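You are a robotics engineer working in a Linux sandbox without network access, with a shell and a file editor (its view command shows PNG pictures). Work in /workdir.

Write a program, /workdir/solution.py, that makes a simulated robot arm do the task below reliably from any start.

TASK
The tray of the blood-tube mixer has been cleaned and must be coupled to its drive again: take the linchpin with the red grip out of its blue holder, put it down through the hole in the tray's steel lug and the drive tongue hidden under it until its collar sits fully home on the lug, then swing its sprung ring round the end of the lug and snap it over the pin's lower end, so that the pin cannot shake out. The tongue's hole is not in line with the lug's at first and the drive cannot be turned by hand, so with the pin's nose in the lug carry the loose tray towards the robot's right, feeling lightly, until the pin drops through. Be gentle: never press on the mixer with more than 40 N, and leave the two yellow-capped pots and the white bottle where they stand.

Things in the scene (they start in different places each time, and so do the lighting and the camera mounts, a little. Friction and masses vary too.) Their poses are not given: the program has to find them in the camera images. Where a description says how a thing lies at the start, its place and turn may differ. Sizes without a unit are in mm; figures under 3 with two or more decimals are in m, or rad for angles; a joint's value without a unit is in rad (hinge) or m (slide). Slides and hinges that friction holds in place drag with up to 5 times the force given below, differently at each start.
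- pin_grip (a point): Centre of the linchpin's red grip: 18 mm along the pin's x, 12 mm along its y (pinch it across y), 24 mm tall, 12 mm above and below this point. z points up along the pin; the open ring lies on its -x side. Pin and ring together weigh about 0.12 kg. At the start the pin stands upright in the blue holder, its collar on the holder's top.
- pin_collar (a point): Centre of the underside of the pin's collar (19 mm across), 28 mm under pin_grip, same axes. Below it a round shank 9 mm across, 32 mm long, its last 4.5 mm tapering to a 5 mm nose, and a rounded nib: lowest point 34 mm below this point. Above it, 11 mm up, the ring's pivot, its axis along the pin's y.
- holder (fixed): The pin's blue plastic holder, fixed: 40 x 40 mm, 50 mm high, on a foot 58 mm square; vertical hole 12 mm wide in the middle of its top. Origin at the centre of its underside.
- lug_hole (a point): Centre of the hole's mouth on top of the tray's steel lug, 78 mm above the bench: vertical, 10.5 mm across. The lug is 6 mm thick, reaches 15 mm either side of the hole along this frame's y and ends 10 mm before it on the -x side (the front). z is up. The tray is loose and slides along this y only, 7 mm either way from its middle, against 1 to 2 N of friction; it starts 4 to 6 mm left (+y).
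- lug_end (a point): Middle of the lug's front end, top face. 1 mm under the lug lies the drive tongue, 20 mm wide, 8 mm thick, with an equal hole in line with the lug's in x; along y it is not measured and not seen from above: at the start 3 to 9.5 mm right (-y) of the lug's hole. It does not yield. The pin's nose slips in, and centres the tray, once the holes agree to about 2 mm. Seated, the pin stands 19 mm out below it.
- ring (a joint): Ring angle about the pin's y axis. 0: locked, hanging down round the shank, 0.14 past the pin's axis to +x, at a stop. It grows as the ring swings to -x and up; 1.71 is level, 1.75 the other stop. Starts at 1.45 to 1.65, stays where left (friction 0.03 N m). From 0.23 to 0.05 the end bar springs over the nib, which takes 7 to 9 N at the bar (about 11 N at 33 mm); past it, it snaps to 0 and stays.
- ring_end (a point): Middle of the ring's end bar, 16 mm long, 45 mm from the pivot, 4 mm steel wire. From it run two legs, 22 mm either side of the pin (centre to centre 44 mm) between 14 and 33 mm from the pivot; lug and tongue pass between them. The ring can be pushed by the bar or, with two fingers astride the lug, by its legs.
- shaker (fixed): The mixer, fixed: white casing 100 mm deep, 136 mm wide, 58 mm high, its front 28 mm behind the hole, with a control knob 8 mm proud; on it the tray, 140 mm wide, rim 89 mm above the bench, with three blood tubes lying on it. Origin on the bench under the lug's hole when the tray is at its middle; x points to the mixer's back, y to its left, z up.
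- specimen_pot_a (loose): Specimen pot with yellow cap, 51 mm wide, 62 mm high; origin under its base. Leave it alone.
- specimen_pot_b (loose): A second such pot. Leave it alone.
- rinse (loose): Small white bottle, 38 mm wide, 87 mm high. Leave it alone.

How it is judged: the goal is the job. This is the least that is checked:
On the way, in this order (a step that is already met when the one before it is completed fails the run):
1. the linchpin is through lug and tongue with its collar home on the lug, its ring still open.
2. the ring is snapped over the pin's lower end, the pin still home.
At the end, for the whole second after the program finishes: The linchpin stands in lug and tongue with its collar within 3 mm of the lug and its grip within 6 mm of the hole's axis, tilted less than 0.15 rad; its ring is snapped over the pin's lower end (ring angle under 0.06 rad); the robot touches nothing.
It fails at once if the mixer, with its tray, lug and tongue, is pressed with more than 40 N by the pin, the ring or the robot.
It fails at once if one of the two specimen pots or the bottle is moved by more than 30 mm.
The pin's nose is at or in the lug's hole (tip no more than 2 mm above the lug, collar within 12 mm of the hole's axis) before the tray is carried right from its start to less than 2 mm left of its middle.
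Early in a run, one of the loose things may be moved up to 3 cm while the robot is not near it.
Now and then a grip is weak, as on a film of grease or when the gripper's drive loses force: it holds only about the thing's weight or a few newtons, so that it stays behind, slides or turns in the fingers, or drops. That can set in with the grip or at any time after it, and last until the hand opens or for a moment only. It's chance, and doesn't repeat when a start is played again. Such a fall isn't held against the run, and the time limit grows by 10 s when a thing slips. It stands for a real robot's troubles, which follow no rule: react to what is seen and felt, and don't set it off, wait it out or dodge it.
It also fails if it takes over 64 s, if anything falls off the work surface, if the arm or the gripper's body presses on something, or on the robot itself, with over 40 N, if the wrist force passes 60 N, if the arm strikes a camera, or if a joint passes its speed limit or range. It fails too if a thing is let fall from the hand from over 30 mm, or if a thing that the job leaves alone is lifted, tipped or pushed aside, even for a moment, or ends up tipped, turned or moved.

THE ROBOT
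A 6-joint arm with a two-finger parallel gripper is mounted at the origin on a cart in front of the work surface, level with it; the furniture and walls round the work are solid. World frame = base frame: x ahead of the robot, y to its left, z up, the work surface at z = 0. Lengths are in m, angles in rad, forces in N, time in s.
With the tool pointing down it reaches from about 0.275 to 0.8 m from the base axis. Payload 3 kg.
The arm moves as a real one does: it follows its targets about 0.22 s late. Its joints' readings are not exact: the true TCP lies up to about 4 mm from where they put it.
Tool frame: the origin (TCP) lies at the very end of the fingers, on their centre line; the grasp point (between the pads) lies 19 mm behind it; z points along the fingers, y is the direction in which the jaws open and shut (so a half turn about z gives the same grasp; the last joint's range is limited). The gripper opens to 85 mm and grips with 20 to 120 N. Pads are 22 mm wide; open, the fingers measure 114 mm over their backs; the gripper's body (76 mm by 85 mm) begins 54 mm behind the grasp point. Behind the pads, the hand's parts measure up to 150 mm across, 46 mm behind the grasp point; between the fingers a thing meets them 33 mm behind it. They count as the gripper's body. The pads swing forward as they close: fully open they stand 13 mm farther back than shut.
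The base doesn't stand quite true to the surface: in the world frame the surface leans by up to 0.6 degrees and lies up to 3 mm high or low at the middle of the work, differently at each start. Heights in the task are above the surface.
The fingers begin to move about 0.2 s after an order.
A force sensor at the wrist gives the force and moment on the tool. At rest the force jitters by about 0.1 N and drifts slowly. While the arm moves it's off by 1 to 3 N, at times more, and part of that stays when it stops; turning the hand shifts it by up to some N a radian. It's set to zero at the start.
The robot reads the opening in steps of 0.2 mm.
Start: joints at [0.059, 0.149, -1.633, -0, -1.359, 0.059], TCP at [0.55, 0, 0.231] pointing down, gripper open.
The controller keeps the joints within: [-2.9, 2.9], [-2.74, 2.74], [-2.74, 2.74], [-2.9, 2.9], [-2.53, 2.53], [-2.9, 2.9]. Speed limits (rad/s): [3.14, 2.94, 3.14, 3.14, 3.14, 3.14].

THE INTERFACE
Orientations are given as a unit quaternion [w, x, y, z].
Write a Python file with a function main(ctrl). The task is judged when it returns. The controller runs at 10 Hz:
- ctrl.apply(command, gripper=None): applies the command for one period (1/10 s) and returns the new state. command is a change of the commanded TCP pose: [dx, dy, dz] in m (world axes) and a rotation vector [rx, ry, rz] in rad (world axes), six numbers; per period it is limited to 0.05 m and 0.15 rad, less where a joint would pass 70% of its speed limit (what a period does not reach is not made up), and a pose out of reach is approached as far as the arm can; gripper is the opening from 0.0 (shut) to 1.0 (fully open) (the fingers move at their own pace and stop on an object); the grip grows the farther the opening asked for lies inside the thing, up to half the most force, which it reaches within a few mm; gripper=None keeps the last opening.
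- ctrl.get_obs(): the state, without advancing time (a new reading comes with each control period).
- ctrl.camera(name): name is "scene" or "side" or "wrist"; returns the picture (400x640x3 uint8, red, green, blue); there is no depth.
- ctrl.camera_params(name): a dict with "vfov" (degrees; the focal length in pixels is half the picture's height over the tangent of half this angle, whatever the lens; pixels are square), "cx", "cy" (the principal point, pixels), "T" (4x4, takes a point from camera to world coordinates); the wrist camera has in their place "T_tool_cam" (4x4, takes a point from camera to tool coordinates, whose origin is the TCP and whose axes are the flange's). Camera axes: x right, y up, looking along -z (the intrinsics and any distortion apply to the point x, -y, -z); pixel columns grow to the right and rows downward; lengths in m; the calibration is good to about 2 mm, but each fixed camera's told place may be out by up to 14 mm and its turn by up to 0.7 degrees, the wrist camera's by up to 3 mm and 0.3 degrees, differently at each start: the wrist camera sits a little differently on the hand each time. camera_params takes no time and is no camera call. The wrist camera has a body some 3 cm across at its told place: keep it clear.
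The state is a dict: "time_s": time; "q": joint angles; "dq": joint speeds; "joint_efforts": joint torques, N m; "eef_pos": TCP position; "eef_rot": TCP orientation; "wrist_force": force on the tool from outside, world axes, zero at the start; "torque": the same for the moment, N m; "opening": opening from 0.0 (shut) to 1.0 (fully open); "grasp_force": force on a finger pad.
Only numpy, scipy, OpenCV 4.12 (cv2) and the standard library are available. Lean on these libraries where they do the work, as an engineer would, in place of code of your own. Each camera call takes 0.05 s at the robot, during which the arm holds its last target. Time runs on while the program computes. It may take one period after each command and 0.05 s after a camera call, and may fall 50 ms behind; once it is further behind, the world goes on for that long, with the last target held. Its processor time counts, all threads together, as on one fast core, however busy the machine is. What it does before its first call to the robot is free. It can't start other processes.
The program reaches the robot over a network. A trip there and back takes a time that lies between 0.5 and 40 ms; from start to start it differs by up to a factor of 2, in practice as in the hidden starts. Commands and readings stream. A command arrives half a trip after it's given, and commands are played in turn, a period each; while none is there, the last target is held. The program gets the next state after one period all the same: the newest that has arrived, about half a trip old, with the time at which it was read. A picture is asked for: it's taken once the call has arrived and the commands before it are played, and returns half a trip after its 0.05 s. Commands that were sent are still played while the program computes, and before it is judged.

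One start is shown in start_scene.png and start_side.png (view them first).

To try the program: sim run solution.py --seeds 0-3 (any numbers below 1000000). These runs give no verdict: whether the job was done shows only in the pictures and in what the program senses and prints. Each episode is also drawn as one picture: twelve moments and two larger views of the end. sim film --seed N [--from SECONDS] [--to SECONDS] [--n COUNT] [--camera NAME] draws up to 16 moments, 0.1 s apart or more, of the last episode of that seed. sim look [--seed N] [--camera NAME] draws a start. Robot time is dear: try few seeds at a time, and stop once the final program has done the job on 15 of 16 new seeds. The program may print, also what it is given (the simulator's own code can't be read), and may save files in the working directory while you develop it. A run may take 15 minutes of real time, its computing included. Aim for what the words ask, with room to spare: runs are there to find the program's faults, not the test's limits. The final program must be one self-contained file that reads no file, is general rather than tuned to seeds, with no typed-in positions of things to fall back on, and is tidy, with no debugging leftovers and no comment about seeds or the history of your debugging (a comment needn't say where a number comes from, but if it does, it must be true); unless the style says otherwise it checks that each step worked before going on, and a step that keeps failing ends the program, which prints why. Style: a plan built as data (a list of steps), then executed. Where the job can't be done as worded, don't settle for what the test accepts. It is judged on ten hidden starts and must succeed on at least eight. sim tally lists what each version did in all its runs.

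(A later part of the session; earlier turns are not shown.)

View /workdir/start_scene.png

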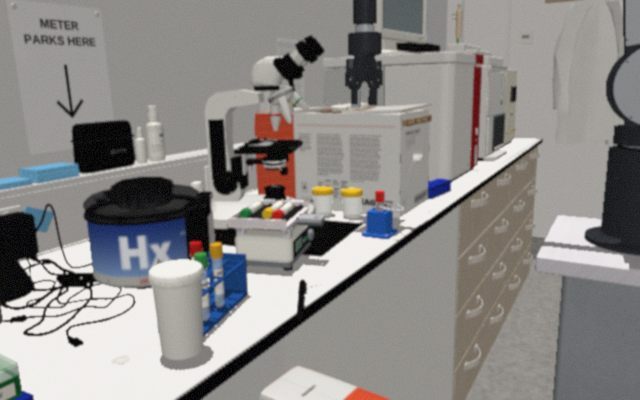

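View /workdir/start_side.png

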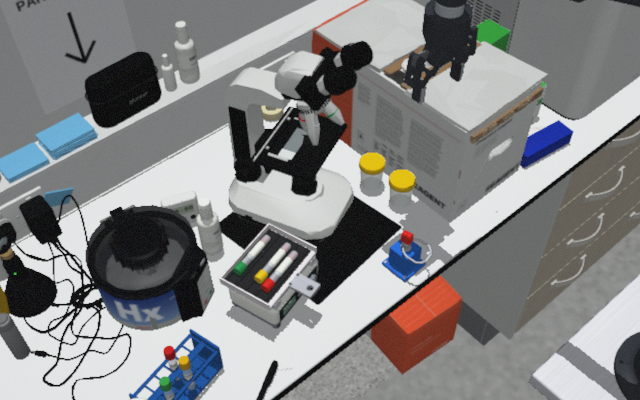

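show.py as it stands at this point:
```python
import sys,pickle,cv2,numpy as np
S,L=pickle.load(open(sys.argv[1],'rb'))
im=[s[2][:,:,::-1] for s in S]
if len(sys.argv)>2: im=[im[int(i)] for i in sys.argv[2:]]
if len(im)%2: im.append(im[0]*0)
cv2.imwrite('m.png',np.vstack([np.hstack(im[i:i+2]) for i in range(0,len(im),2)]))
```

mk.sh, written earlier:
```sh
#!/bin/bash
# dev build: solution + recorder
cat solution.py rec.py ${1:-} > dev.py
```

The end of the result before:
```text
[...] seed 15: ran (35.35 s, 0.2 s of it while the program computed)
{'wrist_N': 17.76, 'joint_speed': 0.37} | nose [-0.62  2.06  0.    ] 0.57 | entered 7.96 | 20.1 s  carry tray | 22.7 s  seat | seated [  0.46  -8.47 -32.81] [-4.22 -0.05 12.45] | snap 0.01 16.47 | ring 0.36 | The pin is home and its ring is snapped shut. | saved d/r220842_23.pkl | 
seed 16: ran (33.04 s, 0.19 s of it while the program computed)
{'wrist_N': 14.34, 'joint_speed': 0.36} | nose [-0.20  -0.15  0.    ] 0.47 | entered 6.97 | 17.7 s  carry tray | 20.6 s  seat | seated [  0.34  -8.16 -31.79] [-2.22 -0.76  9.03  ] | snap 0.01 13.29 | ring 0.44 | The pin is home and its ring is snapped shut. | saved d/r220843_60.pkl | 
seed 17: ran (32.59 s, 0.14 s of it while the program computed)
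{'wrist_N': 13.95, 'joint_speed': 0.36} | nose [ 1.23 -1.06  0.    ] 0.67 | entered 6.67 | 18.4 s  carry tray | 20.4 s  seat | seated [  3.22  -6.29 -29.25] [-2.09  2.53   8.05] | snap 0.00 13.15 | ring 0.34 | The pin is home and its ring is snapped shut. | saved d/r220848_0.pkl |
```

```bash
cd /workdir; cat > fin.py <<'E'
import pickle,cv2,re,numpy as np
t=open('o.txt').read(); A=[];B=[]
for sd,f in re.findall(r'seed (\d+): (?:ran|stop).*?saved (\S+)',t,re.S):
    S,L=pickle.load(open(f,'rb'))
    a=cv2.resize(S[-1][2][10:150,265:385,::-1],None,fx=2.5,fy=2.5,interpolation=cv2.INTER_CUBIC); cv2.putText(a,sd,(3,22),0,.8,(0,255,255),2)
    b=cv2.resize(S[min(6,len(S)-1)][2][195:255,298:358,::-1],None,fx=5,fy=5,interpolation=cv2.INTER_NEAREST)[:200]; A.append(np.vstack([a,b]))
while len(A)%4: A.append(A[0]*0)
cv2.imwrite('m.png',np.vstack([np.hstack(A[i:i+4]) for i in range(0,len(A),4)]))
E
python3 fin.py; sed -n '/s  grasp/,/swing ring/p' d/r220848_0.txt
```

View /workdir/m.png

```text
  8.4 s  grasp
  close 17.1 0 [0.2 0.  0. ]
  close 17.1 0 [0.1 0.2 0. ]
  close 10.4 55 [ 0.  -1.8  9. ]
  close 10.4 61 [ 0.8 -1.5  9.7]
  close 10.4 61 [ 1.  -1.7  9.7]
 10.7 s  lift
rows [238 287] [238 287] -0.0 23.88835072517395
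nose [ 1.2381 -1.0675  0.    ] 0.6798044443130493
 12.1 s  carry
rows [238 287] [238 287] -0.0 23.893280625343323
 14.4 s  enter lug
   14.6 [0.2 0.5 9.7] [-0.  -0.1  0. ] 24
   14.7 [0.1 0.4 9.6] [-0.2  0.2  0.1] 24
   14.8 [0.2 0.4 9.2] [0.  0.1 0.1] 24
   14.9 [0.2 0.4 7.8] [-0.5  0.2 -0.4] 24
   15.0 [-0.   0.3  6.7] [-0.2 -0.3  0. ] 24
   15.1 [0.  0.2 6.1] [ 0.2 -0.1  0.3] 24
   15.2 [0.1 0.2 5.1] [0.  0.3 0.2] 24
   15.3 [0.  0.1 4.1] [-0.2 -0.2 -0. ] 24
   15.4 [-0.   0.1  3.2] [-0.  -0.1  0.2] 24
   15.5 [0.  0.1 2.3] [-0.2 -0.  -0. ] 24
   15.6 [0.  0.  1.4] [-0.   0.1  0.1] 24
   15.7 [-0.  -0.   0.7] [-0. -0.  0.] 24
   15.8 [-0.  -0.   0.4] [ 0.1 -0.   0.1] 24
   15.9 [ 0.1 -0.   0. ] [-0.1  0.1 -0. ] 24
   16.0 [ 0.1 -0.1 -0.5] [-0.6 -0.1  0.2] 24
   16.1 [ 0.  -0.1 -1. ] [-0.3  0.   0.3] 24
   16.2 [ 0.  -0.1 -1.4] [-0.3  0.1  0.1] 24
   16.3 [ 0.  -0.2 -1.9] [-0.2  0.   0.1] 24
   16.4 [-0.1  0.2 -2.5] [0.2 0.2 0.4] 24
   16.5 [-0.1  0.2 -2.9] [-0.2 -0.1  0.1] 24
   16.6 [-0.1  0.2 -3.4] [-0.  -0.3  0.1] 24
   16.7 [-0.1  0.2 -3.9] [-0.  -0.1  0.2] 24
   16.8 [-0.1  0.1 -4.4] [-0.1  0.1  0.2] 24
   16.9 [-0.1  0.1 -4.9] [0.2 0.  0.2] 24
   17.0 [-0.1  0.1 -5.4] [0.  0.1 0.2] 24
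   17.1 [-0.   0.1 -5.9] [-0.  0. -0.] 24
   17.2 [-0.   0.  -6.3] [-0.2  0.  -0.2] 24
   17.3 [-0.   0.  -6.8] [-0.1 -0.1 -0.1] 24
   17.4 [ 0.1  0.1 -7.1] [-0.3 -0.1  3. ] 24
   17.5 [ 0.4  0.1 -7.2] [-0.2 -0.3  3.4] 24
   17.6 [ 0.6  0.1 -7.6] [-0.4 -0.1  3.6] 24
   17.7 [ 0.2  0.  -8.5] [-0.   0.6  3.3] 24
   17.8 [ 0.2  0.  -8.8] [-0.2  0.2  3.4] 24
   17.9 [ 0.4  0.1 -9.2] [-0.4  0.   3.4] 24
   18.0 [ 0.4  0.1 -9.7] [-0.  -0.4  3.4] 24
   18.1 [  0.4   0.1 -10.3] [ 0.1 -0.3  3.6] 24
   18.2 [  0.4   0.1 -10.7] [-0.1 -0.3  3.3] 24
   18.3 [  0.5   0.1 -11.1] [ 0.  -0.3  3.6] 24
rows [242 293] [238 287] -4.473861440688381 23.89189749956131
entered 6.672390912334752
 18.4 s  carry tray
   18.4 [ 0.5  0.1 -7.1] [-0.2 -0.5  3.7] 24
   18.5 [ 0.5  0.1 -7.6] [-0.1 -0.4  3.7] 24
   18.6 [ 0.5  0.1 -8. ] [-0.2 -0.5  3.9] 24
   18.7 [ 0.6  0.1 -8.6] [-0.5 -0.5  7.9] 25
   18.8 [ 0.7  0.2 -8.7] [-0.2 -0.7  9.7] 24
   18.9 [ 1.  -0.2 -8.8] [-0.5  1.4  9.1] 24
   19.0 [ 1.1 -0.5 -8.8] [-0.4  3.   8.6] 24
   19.1 [ 1.2 -0.8 -8.8] [-0.6  2.7  8.1] 24
   19.2 [ 1.3 -1.3 -8.8] [-0.3  2.6  7.2] 23
   19.3 [ 1.5 -1.7 -8.8] [-0.5  2.6  6.2] 23
   19.4 [ 1.6 -2.3 -8.9] [-0.4  2.   4.2] 22
   19.5 [ 1.4 -3.2 -9.4] [-0.   1.2  0.5] 19
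   19.6 [  0.8  -4.2 -10.6] [0.2 1.1 0.3] 19
   19.7 [  0.7  -4.7 -11.2] [0.1 1.2 0.3] 23
   19.8 [  0.3  -4.9 -11.8] [0.  1.4 0.3] 23
   19.9 [ -0.   -5.6 -12.6] [-0.3  0.9 -0.1] 23
   20.0 [  0.4  -5.4 -13.4] [-0.4  0.3 -0.4] 23
   20.1 [  0.5  -5.4 -14.1] [-0.4  0.1 -0.2] 23
   20.2 [  0.5  -5.4 -14.7] [-0.3  0.2  0.1] 23
   20.3 [  0.6  -5.4 -15.5] [-0.2  0.3 -0. ] 23
   20.4 [  0.6  -5.3 -16.1] [-0.3  0.2  0.2] 23
 20.4 s  seat
   20.4 [  0.6  -5.3 -16.1] [-0.3  0.2  0.2] 23
   20.5 [  0.7  -5.4 -16.9] [-0.4  0.3  0. ] 23
   20.6 [  0.8  -5.3 -17.8] [-0.1  0.4  0.4] 23
   20.7 [  0.8  -5.3 -19.4] [-0.4  0.3 -0.1] 23
   20.8 [  0.9  -5.6 -20.7] [-0.6  1.3  0.7] 23
   20.9 [  1.1  -5.9 -21.8] [-0.4  0.9  0.7] 23
   21.0 [  1.2  -5.9 -23.1] [-0.4  1.3  0.7] 23
   21.1 [  1.2  -5.9 -24.4] [-0.6  0.4  0.3] 23
   21.2 [  1.2  -5.9 -25.7] [-0.7  1.   0.5] 23
   21.3 [  1.3  -6.  -26.9] [-0.8  1.   0.5] 23
   21.4 [  1.4  -6.  -28.2] [-0.6  1.2  0.6] 23
   21.5 [  1.5  -6.1 -29.5] [-0.7  1.5  0.6] 23
   21.6 [  1.5  -6.2 -30.4] [-0.6  1.2  0.1] 23
   21.7 [  1.6  -6.2 -30.4] [-0.9  1.4  0.2] 23
   21.8 [  2.   -6.2 -30.7] [-0.7  1.1  0.3] 23
   21.9 [  2.1  -6.2 -31.3] [-0.5  1.5  0.4] 23
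   22.0 [  1.9  -6.3 -32. ] [-0.2  2.4  0.2] 23
   22.1 [  2.   -6.3 -32.4] [-0.3  2.1  0.5] 23
   22.2 [  2.1  -6.3 -32.7] [-1.   1.3  3.3] 24
   22.3 [  2.3  -6.2 -33. ] [-0.9  0.5  3.6] 24
   22.4 [  2.5  -6.2 -33.3] [-1.4  0.1  5.9] 26
   22.5 [  2.9  -6.3 -33.4] [-2.1  2.4  7.8] 27
   22.6 [  3.1  -6.3 -33.5] [-2.1  2.5  8.6] 28
rows [247 298] [242 293] -4.217934636711642 27.64882026356645
   22.7 [  3.2  -6.3 -29.3] [-2.1  2.5  8.1] 28
   22.7 [  3.2  -6.3 -29.3] [-2.1  2.5  8.1] 28
seated [  3.2241  -6.2958 -29.2587] [-2.0974  2.535   8.0577]
 22.7 s  release
 23.5 s  face ring
pin [456.6193 379.9252 110.4897   0.3864] 0.22815920382477262
home? [-1.6711  0.9281  0.3707]
 25.2 s  swing ring
```

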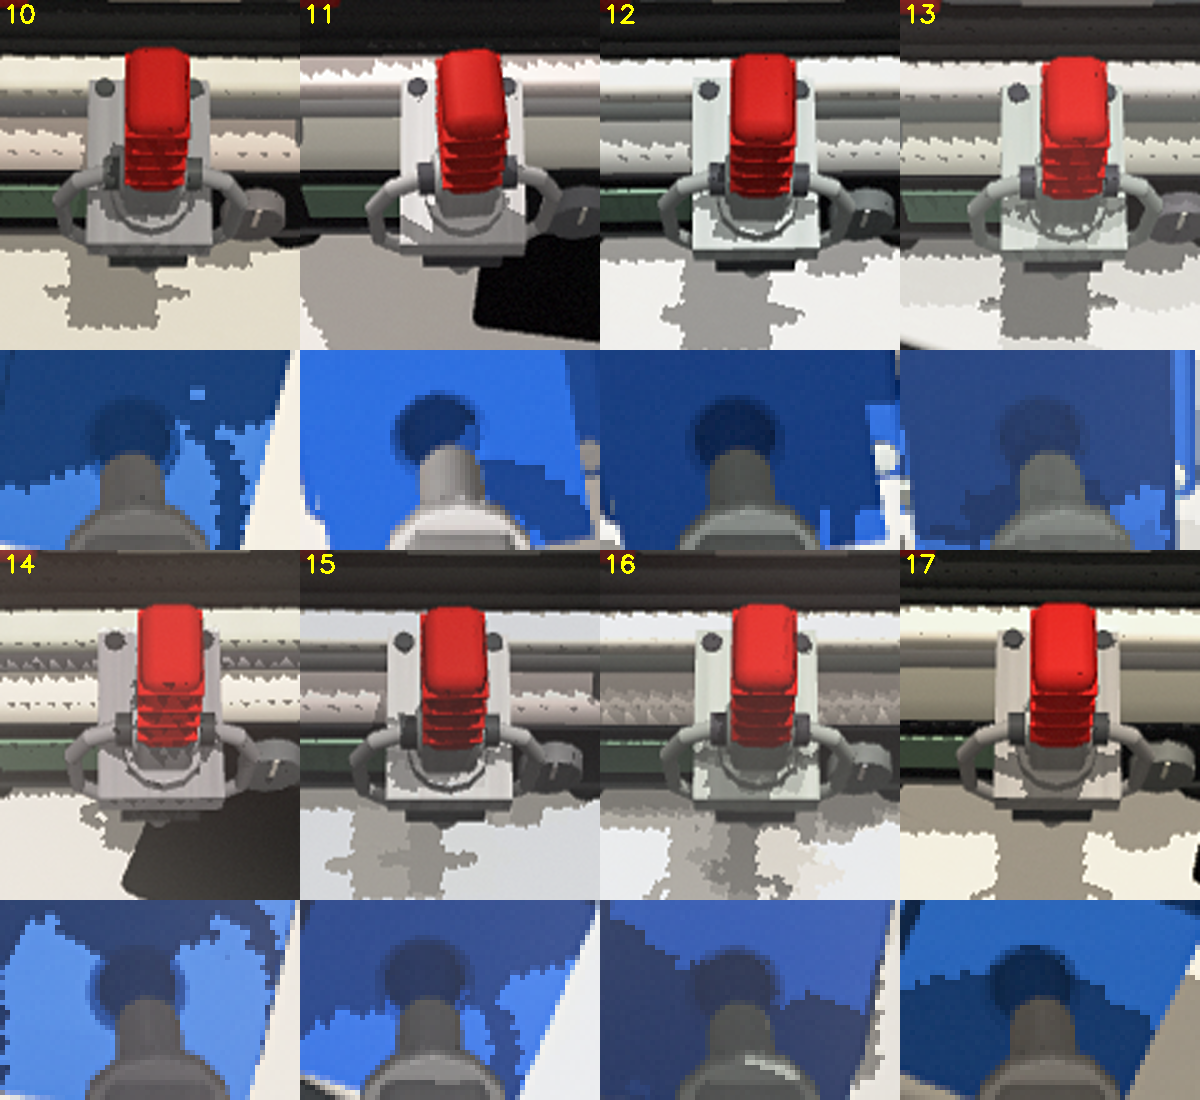

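```bash
cd /workdir; cat > t_drop.py <<'E'
_step=Arm.step; _st={'on':False,'n':0,'k':None}
def _s(self,pos=None,rot=None,gap=None):
    if _st['on']:
        _st['n']+=1
        if _st['n']==_st['k']: gap=17*MM
        if _st['n']==_st['k']+3: gap=0.0; _st['on']=False
    _step(self,pos,rot,gap)
Arm.step=_s
_carry=Job.carry
def _c(self):
    if _st['k'] is None: _st['on']=True; _st['k']=int(5+(self.lug.origin[0]*1e5)%12); print('drop at',_st['k'])
    return _carry(self)
PLAN[:]=[s._replace(action=_c) if s.name=='carry' else s for s in PLAN]
E
./mk.sh t_drop.py; sim run dev.py --seeds 10-15 > o.txt; grep -E "^seed.*(ran|stop)|drop at|fail|Giving|saved" o.txt; python3 - <<'E'
exec(open('g.py').read())
import cv2,re
A=[load(f)[-1].image[:,:,::-1][:300] for f in re.findall(r'saved (\S+)',open('o.txt').read())]
while len(A)%2: A.append(A[0]*0)
cv2.imwrite('m.png',np.vstack([np.hstack(A[i:i+2]) for i in range(0,len(A),2)]))
for f in sorted(glob.glob('d/r220[4-8]*.pkl')):
    v=V(pickle.load(open(f,'rb'))[0][0]); o=[]
    for c in s.HUES:
        b=sorted(v.blobs(c),key=lambda b:abs(b.mean(0)[0]-300))[0]; h=v.hsv[b[:,1],b[:,0]]; o.append((c,int(np.median(h[:,0])),int(np.percentile(h[:,1],10)),int(np.median(h[:,1]))))
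    print(f,o)
E
```

View /workdir/m.png

```text
seed 10: ran (41.64 s, 0.14 s of it while the program computed)
             failed: the pin has slid in the fingers
             failed: the pin has left the fingers
    drop at 8
             failed: the pin has left the fingers
             failed: the pin is neither in the holder nor in the lug
    Giving up at 'find pin': the pin is neither in the holder nor in the lug.
    saved d/r220952_1.pkl
seed 11: ran (18.01 s, 0.15 s of it while the program computed)
    drop at 7
             failed: the pin has left the fingers
             failed: the pin is neither in the holder nor in the lug
    Giving up at 'find pin': the pin is neither in the holder nor in the lug.
    saved d/r220914_4.pkl
seed 12: ran (18.67 s, 0.12 s of it while the program computed)
    drop at 10
             failed: the pin has left the fingers
             failed: the pin is neither in the holder nor in the lug
    Giving up at 'find pin': the pin is neither in the holder nor in the lug.
    saved d/r220915_67.pkl
seed 13: ran (18.59 s, 0.12 s of it while the program computed)
    drop at 8
             failed: the pin has left the fingers
             failed: the pin is neither in the holder nor in the lug
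    Giving up at 'find pin': the pin is neither in the holder nor in the lug.
    saved d/r220916_34.pkl
seed 14: ran (18.77 s, 0.14 s of it while the program computed)
    drop at 10
             failed: the pin has left the fingers
             failed: the pin is neither in the holder nor in the lug
    Giving up at 'find pin': the pin is neither in the holder nor in the lug.
    saved d/r220938_74.pkl
seed 15: ran (20.49 s, 0.13 s of it while the program computed)
    drop at 15
             failed: the pin has left the fingers
             failed: the pin is neither in the holder nor in the lug
    Giving up at 'find pin': the pin is neither in the holder nor in the lug.
    saved d/r220941_94.pkl
d/r220419_31.pkl [('red', 1, 185, 211), ('yellow', 23, 176, 195), ('green', 67, 160, 169), ('blue', 110, 102, 112)]
d/r220425_38.pkl [('red', 1, 167, 201), ('yellow', 25, 169, 185), ('green', 67, 144, 163), ('blue', 110, 102, 111)]
d/r220427_86.pkl [('red', 1, 196, 214), ('yellow', 25, 182, 193), ('green', 67, 164, 172), ('blue', 109, 103, 114)]
d/r220436_20.pkl [('red', 1, 203, 214), ('yellow', 25, 176, 193), ('green', 67, 158, 172), ('blue', 109, 102, 110)]
d/r220529_60.pkl [('red', 1, 196, 214), ('yellow', 25, 182, 193), ('green', 67, 164, 172), ('blue', 109, 103, 114)]
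d/r220551_50.pkl [('red', 1, 203, 214), ('yellow', 25, 176, 193), ('green', 67, 158, 172), ('blue', 109, 102, 110)]
d/r220654_28.pkl [('red', 1, 124, 166), ('yellow', 22, 120, 171), ('green', 65, 110, 138), ('blue', 111, 113, 148)]
d/r220658_45.pkl [('red', 1, 202, 215), ('yellow', 24, 186, 197), ('green', 67, 162, 173), ('blue', 110, 103, 113)]
d/r220663_74.pkl [('red', 1, 201, 215), ('yellow', 26, 176, 190), ('green', 66, 157, 169), ('blue', 110, 102, 111)]
d/r220797_15.pkl [('red', 1, 193, 213), ('yellow', 25, 187, 195), ('green', 68, 162, 173), ('blue', 109, 103, 113)]
d/r220797_85.pkl [('red', 1, 197, 209), ('yellow', 24, 176, 194), ('green', 67, 155, 165), ('blue', 111, 103, 115)]
d/r220799_59.pkl [('red', 1, 200, 214), ('yellow', 25, 184, 196), ('green', 66, 156, 167), ('blue', 110, 103, 110)]
d/r220800_94.pkl [('red', 1, 155, 189), ('yellow', 23, 158, 179), ('green', 66, 118, 143), ('blue', 111, 103, 107)]
d/r220838_66.pkl [('red', 1, 145, 178), ('yellow', 22, 148, 174), ('green', 64, 114, 133), ('blue', 111, 107, 144)]
d/r220842_23.pkl [('red', 1, 131, 183), ('yellow', 27, 140, 170), ('green', 66, 115, 147), ('blue', 111, 140, 159)]
d/r220843_60.pkl [('red', 0, 117, 165), ('yellow', 25, 167, 184), ('green', 67, 134, 163), ('blue', 111, 129, 160)]
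d/r220848_0.pkl [('red', 1, 195, 211), ('yellow', 24, 190, 198), ('green', 66, 163, 170), ('blue', 108, 174, 179)]
```

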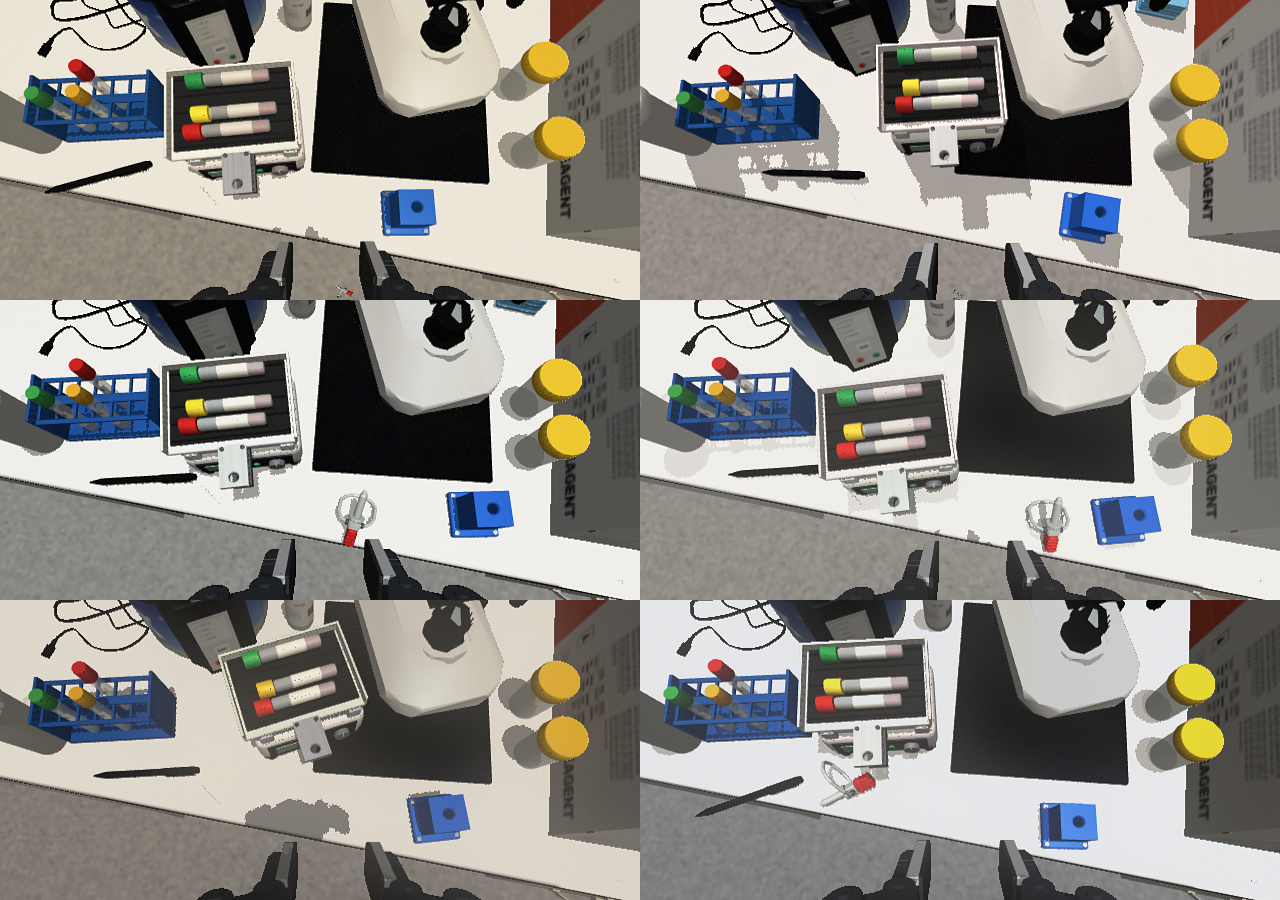

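```bash
cd /workdir; sed -n '/s  grasp/,/drop at/p' d/r220952_1.txt | cut -c1-110 | awk '!/^   [0-9]/ || NR%4==0'; python3 show.py d/r220952_1.pkl 5 6 7 8; cat solution.py | sed -n '/^class Job/,$p'
```

View /workdir/m.png

```text
  8.9 s  grasp
  close 17.1 0 [ 0.1  0.4 -0.2]
  close 17.1 0 [0.3 0.2 0.2]
  close 10.6 60 [-1.1  0.   9.6]
  close 10.6 61 [0.5 1.3 8.8]
  close 10.6 61 [0.8 0.4 5. ]
 11.2 s  lift
rows [234 282] [238 287] 4.029042226856609 25.422126352787018
         failed: the pin has slid in the fingers
 12.4 s  put back
rows [234 282] [234 282] -0.0 25.426188111305237
nose [1.387  1.9826 0.    ] 0.6649811863899231
   15.4 [-0.3 -0.2  5.3] [-0.1  0.1  0.1] 25
   15.8 [ 2.  -0.1  3.3] [ 0.  -0.5  0.1] 25
   16.2 [ 0.4 -0.3  1. ] [-0.  -0.3  0.3] 25
   16.6 [-1.3 -0.6 -0.8] [ 0.2 -0.1  0.1] 25
   17.0 [-0.6 -0.6 -2.6] [ 0.  -0.3  0.4] 25
   17.4 [-0.1 -0.7 -4.5] [-0.  -0.2  0.5] 25
   17.8 [ 0.1 -0.8 -6.4] [0.  0.  0.2] 25
   18.2 [ 0.1 -0.8 -8.2] [-0.1 -0.1  0.1] 25
   18.6 [  0.   -0.9 -10.1] [-0.1 -0.   0.1] 25
   18.9 [  0.   -1.  -11.5] [0.1 0.2 0.2] 25
   19.3 [  0.2  -1.1 -16.6] [-0.2  0.5  0.6] 25
   19.7 [  0.4  -0.8 -21.8] [0.2 0.1 0.3] 25
   20.1 [  0.6  -0.8 -27. ] [-0.2 -0.2 -0.1] 25
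 21.1 s  measure pin
pin [443.402  205.1591  79.7636   0.4223] 0.3079762459081126
 23.5 s  grasp
  close 17.1 0 [0.1 0.1 0.1]
  close 17.1 0 [0.1 0.2 0.1]
  close 10.6 59 [-1.5 -0.3 10.1]
  close 10.6 61 [0.3 0.9 8.5]
  close 10.6 61 [0.8 0.4 4.9]
 25.8 s  lift
         failed: the pin has left the fingers
 27.0 s  find pin
pin [443.7691 206.5429  79.5886   0.4196] 0.21200717634350683
 29.7 s  measure pin
pin [442.778  205.6009  79.6314   0.4049] 0.32834563767379116
 32.5 s  grasp
  close 17.1 0 [ 0.6 -0.2  0.3]
  close 17.1 0 [ 0.5 -0.2  0.3]
  close 10.6 59 [-0.7 -0.6  9.7]
  close 10.6 61 [0.8 0.7 9.1]
  close 10.6 61 [0.7 0.8 8.9]
 34.9 s  lift
rows [237 286] [237 286] -0.0 59.736923575401306
nose [-0.4236  1.5337  0.    ] 0.658872663974762
 36.2 s  carry
drop at 8
class Job:
    """What is known of the scene, and one method for each step."""

    def __init__(self, ctrl):
        self.arm = Arm(ctrl)
        self.lug = None         # frame of the lug's hole, with the tray where it started
        self.holder = None      # frame of the holder's hole
        self.pin = None         # frame of the grip where the pin last stood
        self.held_grip = None   # centre of the held pin's grip, in the tool frame
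        self.held_tip = None    # its lowest point, in the tool frame
        self.held_rows = None   # the picture rows between which the held grip appears
        self.aims = itertools.cycle(MM * np.array([(0, 0), (-3, 0), (3, 0), (0, 3), (0, -3)]))
        self.aim = next(self.aims)
        self.snapped = False    # whether the ring was felt to spring over the nib

    # Finding things.

    def clear_the_box(self):
        """Rise off the box, then pass in front of it and of the microscope."""
        start = self.arm.tool.origin
        self.arm.move(start + 35 * MM * UP, gap=GRASP_GAP)
        self.arm.move([0.38, 0.03, start[2] + 40 * MM], speed=0.35)

    def overview(self):
        self.arm.reach([0.37, 0.30, 0.21], hand_rot(0.2, 0.5), speed=0.35)
        return self.arm.look()

    def two_views(self, frame, offsets):
        views = []
        for offset in offsets:
            self.arm.reach(frame.out(np.array(offset) * MM), hand_rot(frame.yaw), gap=GRASP_GAP)
            views.append(self.arm.look())
        return views

    def survey(self):
        view = self.overview()
        self.lug = fit_lug([view], spot_lug(view))
        self.pin = fit_pin([view], spot_pin(view))

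    def measure_lug(self):
        self.lug = fit_lug(self.two_views(self.lug, [(-10, 0, 55), (-85, 0, 45)]), self.lug)

    def measure_pin(self):
        self.pin = fit_pin(self.two_views(self.pin, [(-75, 0, 45), (0, 0, 35)]), self.pin)
        self.holder = Frame(self.pin.out(COLLAR * UP), self.pin.rot)

    # Holding the pin.

    def check_held(self):
        if self.arm.gap < GRIP_WIDTH / 2:
            raise Failure("the pin has left the fingers", resume="find pin")

    def grip_rows(self, view):
        self.check_held()
        blob = view.red_near(view.tool.out(self.held_grip), 14 * MM)
        if blob is None:
            raise Failure("the pin is not seen between the fingers", resume="find pin")
        return np.array([blob[:, 1].min(), blob[:, 1].max()])

    def follow_slide(self, view):
        """How far the pin has slid out of the fingers since the last look; its held pose follows."""
        rows = self.grip_rows(view)
        top = view.tool.out(self.held_grip) + GRIP_TOP * UP
        rows_per_mm = (view.project(top - MM * UP) - view.project(top))[1]
        slide = (rows - self.held_rows).mean() / rows_per_mm * MM
        print("rows", rows, self.held_rows, slide / MM, self.arm.state["grasp_force"])  #DBG
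        if abs(slide) < 1.5 * MM:
            return 0.0
        self.held_rows = rows
        self.held_grip = self.held_grip + slide * UP
        self.held_tip = self.held_tip + slide * UP
        return slide

    def measure_nose(self, view):
        """Locate the held pin's tip against the holder; returns the pin's lean towards the camera's side."""
        grip = view.tool.out(self.held_grip)
        nose = fit_nose(view, grip + SHANK_END * UP)
        self.held_tip = view.tool.into(grip + (nose - grip) * TIP / SHANK_END)
        along = self.held_tip - self.held_grip
        return np.arctan2(along[0], along[2])

    def grasp(self):
        arm = self.arm
        rot = hand_rot(self.pin.yaw)
        arm.tare()
        arm.reach(self.pin.out(-GRASP_DEPTH * UP), rot, speed=0.07, limit=10.0)
        self.held_grip = arm.tool.into(self.pin.origin)
        self.held_tip = arm.tool.into(self.pin.out(TIP * UP))
        arm.wait(3, gap=GRIP_WIDTH + 5 * MM)
        for period in range(12):
            arm.step(arm.target.origin + give_way(arm.force), gap=0.0)
            print("  close", round(arm.gap / MM, 1), round(arm.state["grasp_force"]), arm.force.round(1))  #DBG
            if period > 3 and np.linalg.norm(arm.force[:2]) < 5:
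                break
        if abs(arm.gap - GRIP_WIDTH) > 3.5 * MM:
            raise Failure("the fingers have not closed on the grip")
        self.held_rows = self.grip_rows(arm.look())

    def lift(self):
        self.arm.reach(self.arm.target.origin + (SEATED_DEPTH + 10 * MM) * UP, speed=0.08, limit=30.0)
        view = self.arm.look()
        if self.follow_slide(view):
            raise Failure("the pin has slid in the fingers")
        if abs(self.measure_nose(view)) > 0.07:
            raise Failure("the pin hangs askew")

    def bring_tip(self, point, rot):
        """Take the held pin's tip to a point, arriving from above and from the left.

        The joints stick and then jump when they reverse; this leaves them set for down and right.
        """
        goal = point - rot.apply(self.held_tip)
        high = goal + 10 * MM * UP + 15 * MM * left_of(goal)
        start = self.arm.target.origin
        if high[2] > start[2]:
            self.arm.move([*start[:2], high[2]])
        self.arm.move(high, rot)
        self.arm.wait(2)
        self.check_held()
        self.arm.reach(goal)

    def carry(self):
        self.bring_tip(self.lug.out([*self.aim, 9 * MM]) + 0.7 * MM * left_of(self.lug.origin), hand_rot(self.lug.yaw))
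        if self.follow_slide(self.arm.look()):
            raise Failure("the pin has slid in the fingers")

    # Feeling the pin into a hole.

    def sense(self, hole):
        """The held pin's tip and the force on it, both in a hole's frame."""
        self.check_held()
        tip, force = hole.into(self.arm.tool.out(self.held_tip)), hole.rot.apply(self.arm.force, inverse=True)
        print("  ", round(self.arm.state["time_s"], 1), (tip / MM).round(1), force.round(1), round(self.arm.state["grasp_force"]))  #DBG
        return tip, force

    def sink(self, hole, force, sideways, lead):
        """One period of sinking, with the command `lead` ahead of the arm, less as the pin bears.

        With no call for a sideways shift the command falls back on the arm, so that a stuck joint
        has nothing to catch up. Shifts to or from the base are made by the wrist, which sticks least.
        """
        arm = self.arm
        shift = hole.rot.apply([sideways[0], sideways[1], 0])
        if not shift.any():
            shift = 0.4 * (arm.tool.out(self.held_tip) - arm.target.out(self.held_tip)) * [1, 1, 0]
        outward = np.cross(left_of(arm.tool.origin), UP)
        swing = (shift @ outward) / (WRIST_TO_TCP + self.held_tip[2])
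        pos = arm.target.origin + shift - swing * self.held_tip[2] * outward
        pos[2] = arm.tool.origin[2] - np.interp(force[2], [3, 6, 11, 20], [lead, 1.8 * MM, 0, -2 * MM])
        arm.step(pos, Rotation.from_rotvec(swing * np.cross(outward, UP)) * arm.target.rot)

    def enter(self, hole, aim=(0, 0)):
        """Lower the nose into a hole until it rests or is well in; returns how deep it is.

        The steering always creeps to the right, which keeps the base joint set for that way.
        """
        self.arm.tare()
        right = hole.rot.apply(-left_of(hole.origin), inverse=True)[:2]
        resting, touched = 0, False
        for _ in range(70):
            tip, force = self.sense(hole)
            resting = resting + 1 if force[2] > 5 else 0
            if resting >= 2 or tip[2] < -11 * MM:
                break
            touched = touched or (tip[2] < 2 * MM and np.linalg.norm(force) > 1.3)
            steer = 0.15 * (aim - tip[:2])
            steer += right * max(0.025 * MM - steer @ right, 0)
            self.sink(hole, force, give_way(force) if touched else steer,
                      lead=(3.8 if tip[2] > 3 * MM else 2.2) * MM)
        return -tip[2]

    def push_in(self, hole, limit):
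        """Push the pin on until it stops or is `limit` deep; returns how deep it is."""
        depths = []
        for _ in range(70):
            tip, force = self.sense(hole)
            depths.append(-tip[2])
            stalled = force[2] > 7 and len(depths) > 4 and depths[-1] - depths[-4] < 0.6 * MM
            if stalled or depths[-1] > limit:
                break
            far = depths[-1] < SEATED_DEPTH - 4 * MM
            self.sink(hole, force, give_way(force, 3.0), lead=(5.0 if far else 2.3) * MM)
        return depths[-1]

    def enter_lug(self):
        depth = self.enter(self.lug, self.aim)
        depth += self.follow_slide(self.arm.look())
        print("entered", depth / MM)  #DBG
        if depth < 4 * MM:
            raise Failure("the nose has missed the lug's hole")

    def carry_tray(self):
        """Slide the nose to the right over the tongue, and sink wherever it stops bearing."""
        arm = self.arm
        for _ in range(70):
            tip, force = self.sense(self.lug)
            if tip[2] < -THROUGH_DEPTH:
                return
            behind = self.lug.into(arm.tool.origin)[1] - self.lug.into(arm.target.origin)[1]
            if tip[1] < -14 * MM or force[1] > 15 or behind > 10 * MM:
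                break
            sideways = give_way(force, 2.5)
            if force[2] > 2 and force[1] < 2.5 + 0.5 * force[2]:
                sideways[1] = -0.5 * MM
            self.sink(self.lug, force, sideways, lead=3 * MM)
        self.follow_slide(arm.look())
        if self.sense(self.lug)[0][2] > -THROUGH_DEPTH:
            raise Failure("the pin does not drop into the tongue")

    def seat(self):
        depth = self.push_in(self.lug, SEATED_DEPTH + 10 * MM)
        slide = self.follow_slide(self.arm.look())
        print("seated", self.sense(self.lug)[0] / MM, self.sense(self.lug)[1])  #DBG
        if depth + slide < SEATED_DEPTH - (10 * MM if slide else 4 * MM):
            raise Failure("the pin has stopped short of home")

    def release(self):
        arm = self.arm
        across = self.lug.into(arm.tool.origin)[1]
        self.pin = Frame(self.lug.out([0, across, -COLLAR]), self.lug.rot)
        arm.step(arm.tool.origin, gap=ASTRIDE_GAP)
        arm.wait(4)
        if arm.gap < ASTRIDE_GAP - 10 * MM:
            raise Failure("the fingers have not opened")
        arm.move(arm.target.origin + 10 * MM * UP)

    # Closing the ring.

    def ring_pose(self, swing):
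        """TCP position that puts the pads' leading edge on the legs when they hang at `swing` from plumb."""
        leg = np.array([-np.sin(swing), 0, -np.cos(swing)])
        behind = np.array([-np.cos(swing), 0, np.sin(swing)])
        edge = np.array([np.cos(PUSH_TILT), 0, np.sin(PUSH_TILT)])
        pivot = (COLLAR + PIVOT_HEIGHT) * UP
        return self.pin.out(pivot + PUSH_RADIUS * leg + WIRE_RADIUS * behind - PAD_HALF_WIDTH * edge)

    def step_astride(self, pos):
        """One period towards a position, steering against sideways error to keep the pads on the legs."""
        off_centre = self.pin.into(self.arm.tool.origin)[1]
        self.arm.step(pos - self.pin.rot.apply([0, 0.7 * off_centre, 0]))
        print("  ", round(self.arm.state["time_s"], 1), (self.pin.rot.apply(self.arm.tool.origin - self.ring_pose(LOCKED_SWING), inverse=True) / MM).round(1), self.pin.rot.apply(self.arm.force, inverse=True).round(1))  #DBG

    def face_ring(self):
        self.arm.reach(self.ring_pose(np.pi / 2) + 20 * MM * UP, hand_rot(self.pin.yaw, PUSH_TILT), gap=ASTRIDE_GAP)
        view = self.arm.look()
        print("home?", self.pin.into(fit_pin([view], self.pin).origin) / MM)  #DBG

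    def swing_ring(self):
        self.arm.tare()
        level = self.ring_pose(np.pi / 2)
        path = [level + height * MM * UP for height in (18, 15, 11, 7, 3)]
        path += [self.ring_pose(swing) for swing in np.linspace(np.pi / 2, 0.15, 17)]
        for pos in path:
            self.step_astride(pos)
            self.arm.guard(18.0)

    def snap_ring(self):
        """Push on until the force peaks, falls as the bar springs over the nib, and rises at the stop."""
        start, forward = self.ring_pose(0.15), self.pin.rot.apply([1, 0, 0])
        peak, snapped_at = 0.0, None
        for travel in np.arange(0, 28, 0.6) * MM:
            self.step_astride(start + travel * forward)
            push = -self.arm.force @ forward
            peak = max(peak, push)
            if snapped_at is None and peak > 8 and push < peak - 4:
                snapped_at = travel
            if push > 25 or (snapped_at is not None and travel > snapped_at + 1 * MM and push > max(0.8 * peak, 11)):
                break
        self.arm.nudge(-10 * MM * forward)
        self.snapped = snapped_at is not None and push > 10
        print("snap", snapped_at, peak)  #DBG

    def inspect(self):
        """Stand back and see, from the front, that the pin is home and the ring hangs behind its nose."""
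        arm = self.arm
        arm.move(arm.target.origin + self.pin.rot.apply([-30 * MM, 0, 0]), speed=0.1, limit=35.0)
        arm.reach(self.pin.out(MM * np.array([-96, 0, -32])))
        view = arm.look()
        pin = fit_pin([view], self.pin)
        print("final", self.pin.into(pin.origin) / MM)  #DBG
        if np.linalg.norm(self.pin.into(pin.origin)) > 7 * MM:
            raise Failure("the pin is no longer home", resume="find pin")
        print("ring", ring_showing(view, pin))  #DBG
        if ring_showing(view, pin) > (0.68 if self.snapped else 0.58):
            raise Failure("the ring has not snapped shut")

    # Recovering.

    def back_off(self):
        """Lift the nose clear of the lug and aim a little differently."""
        tip, _ = self.sense(self.lug)
        self.arm.reach(self.arm.target.origin + (10 * MM - tip[2]) * UP, speed=0.06, limit=30.0)
        self.lug = fit_lug([self.arm.look()], self.lug)
        self.aim = next(self.aims)

    def put_back(self):
        """Stand the pin in its holder again, for a fresh grip."""
        self.bring_tip(self.holder.out(10 * MM * UP), hand_rot(self.holder.yaw))
        view = self.arm.look()
        self.follow_slide(view)
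        lean = self.measure_nose(view)
        rot = hand_rot(self.holder.yaw, -lean)
        self.arm.reach(self.holder.out(6 * MM * UP) - rot.apply(self.held_tip), rot)
        if self.enter(self.holder) < 8 * MM:
            raise Failure("the nose has missed the holder's hole")
        self.push_in(self.holder, SEATED_DEPTH - 3 * MM)
        self.let_go()

    def let_go(self):
        arm = self.arm
        arm.step(arm.tool.origin, gap=GRASP_GAP)
        arm.wait(4)
        arm.move(arm.target.origin + 40 * MM * UP)

    def find_pin(self):
        """Let go, stand back and see where the pin is."""
        self.let_go()
        view = self.overview()
        in_holder = Frame(self.holder.out(-COLLAR * UP), self.holder.rot)
        in_lug = Frame(self.lug.out([0, -6 * MM, -COLLAR]), self.lug.rot)
        for place, resume in ((in_holder, "measure pin"), (in_lug, "face ring")):
            if view.red_near(place.origin, 9 * MM) is not None:
                self.pin = fit_pin([view], place)
                return resume
        raise Failure("the pin is neither in the holder nor in the lug")


Step = namedtuple("Step", "name action on_failure then", defaults=[None])
DONE = "done"
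MAX_FAILURES = 3

PLAN = [
    Step("clear the box", Job.clear_the_box, on_failure=None),
    Step("survey", Job.survey, on_failure="survey"),
    Step("measure lug", Job.measure_lug, on_failure="survey"),
    Step("measure pin", Job.measure_pin, on_failure="survey"),
    Step("grasp", Job.grasp, on_failure="find pin"),
    Step("lift", Job.lift, on_failure="put back"),
    Step("carry", Job.carry, on_failure="put back"),
    Step("enter lug", Job.enter_lug, on_failure="back off"),
    Step("carry tray", Job.carry_tray, on_failure="back off"),
    Step("seat", Job.seat, on_failure="carry tray"),
    Step("release", Job.release, on_failure="release"),
    Step("face ring", Job.face_ring, on_failure="find pin"),
    Step("swing ring", Job.swing_ring, on_failure="inspect"),
    Step("snap ring", Job.snap_ring, on_failure=None),
    Step("inspect", Job.inspect, on_failure="face ring", then=DONE),
    # Reached only after a failure.
    Step("back off", Job.back_off, on_failure="find pin", then="carry"),
    Step("put back", Job.put_back, on_failure="put back", then="measure pin"),
    Step("find pin", Job.find_pin, on_failure=None),
]


def main(ctrl):
    job = Job(ctrl)
    names = [step.name for step in PLAN]
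    failures = Counter()
    name = names[0]
    while name != DONE:
        index = names.index(name)
        step = PLAN[index]
        print(f"{job.arm.state['time_s']:5.1f} s  {name}")
        try:
            name = step.action(job) or step.then or names[index + 1]
        except Failure as failure:
            failures[name] += 1
            print(f"         failed: {failure}")
            name = failure.resume or step.on_failure
            if name is None or failures[step.name] >= MAX_FAILURES:
                print(f"Giving up at '{step.name}': {failure}.")
                return
    print("The pin is home and its ring is snapped shut.")
```

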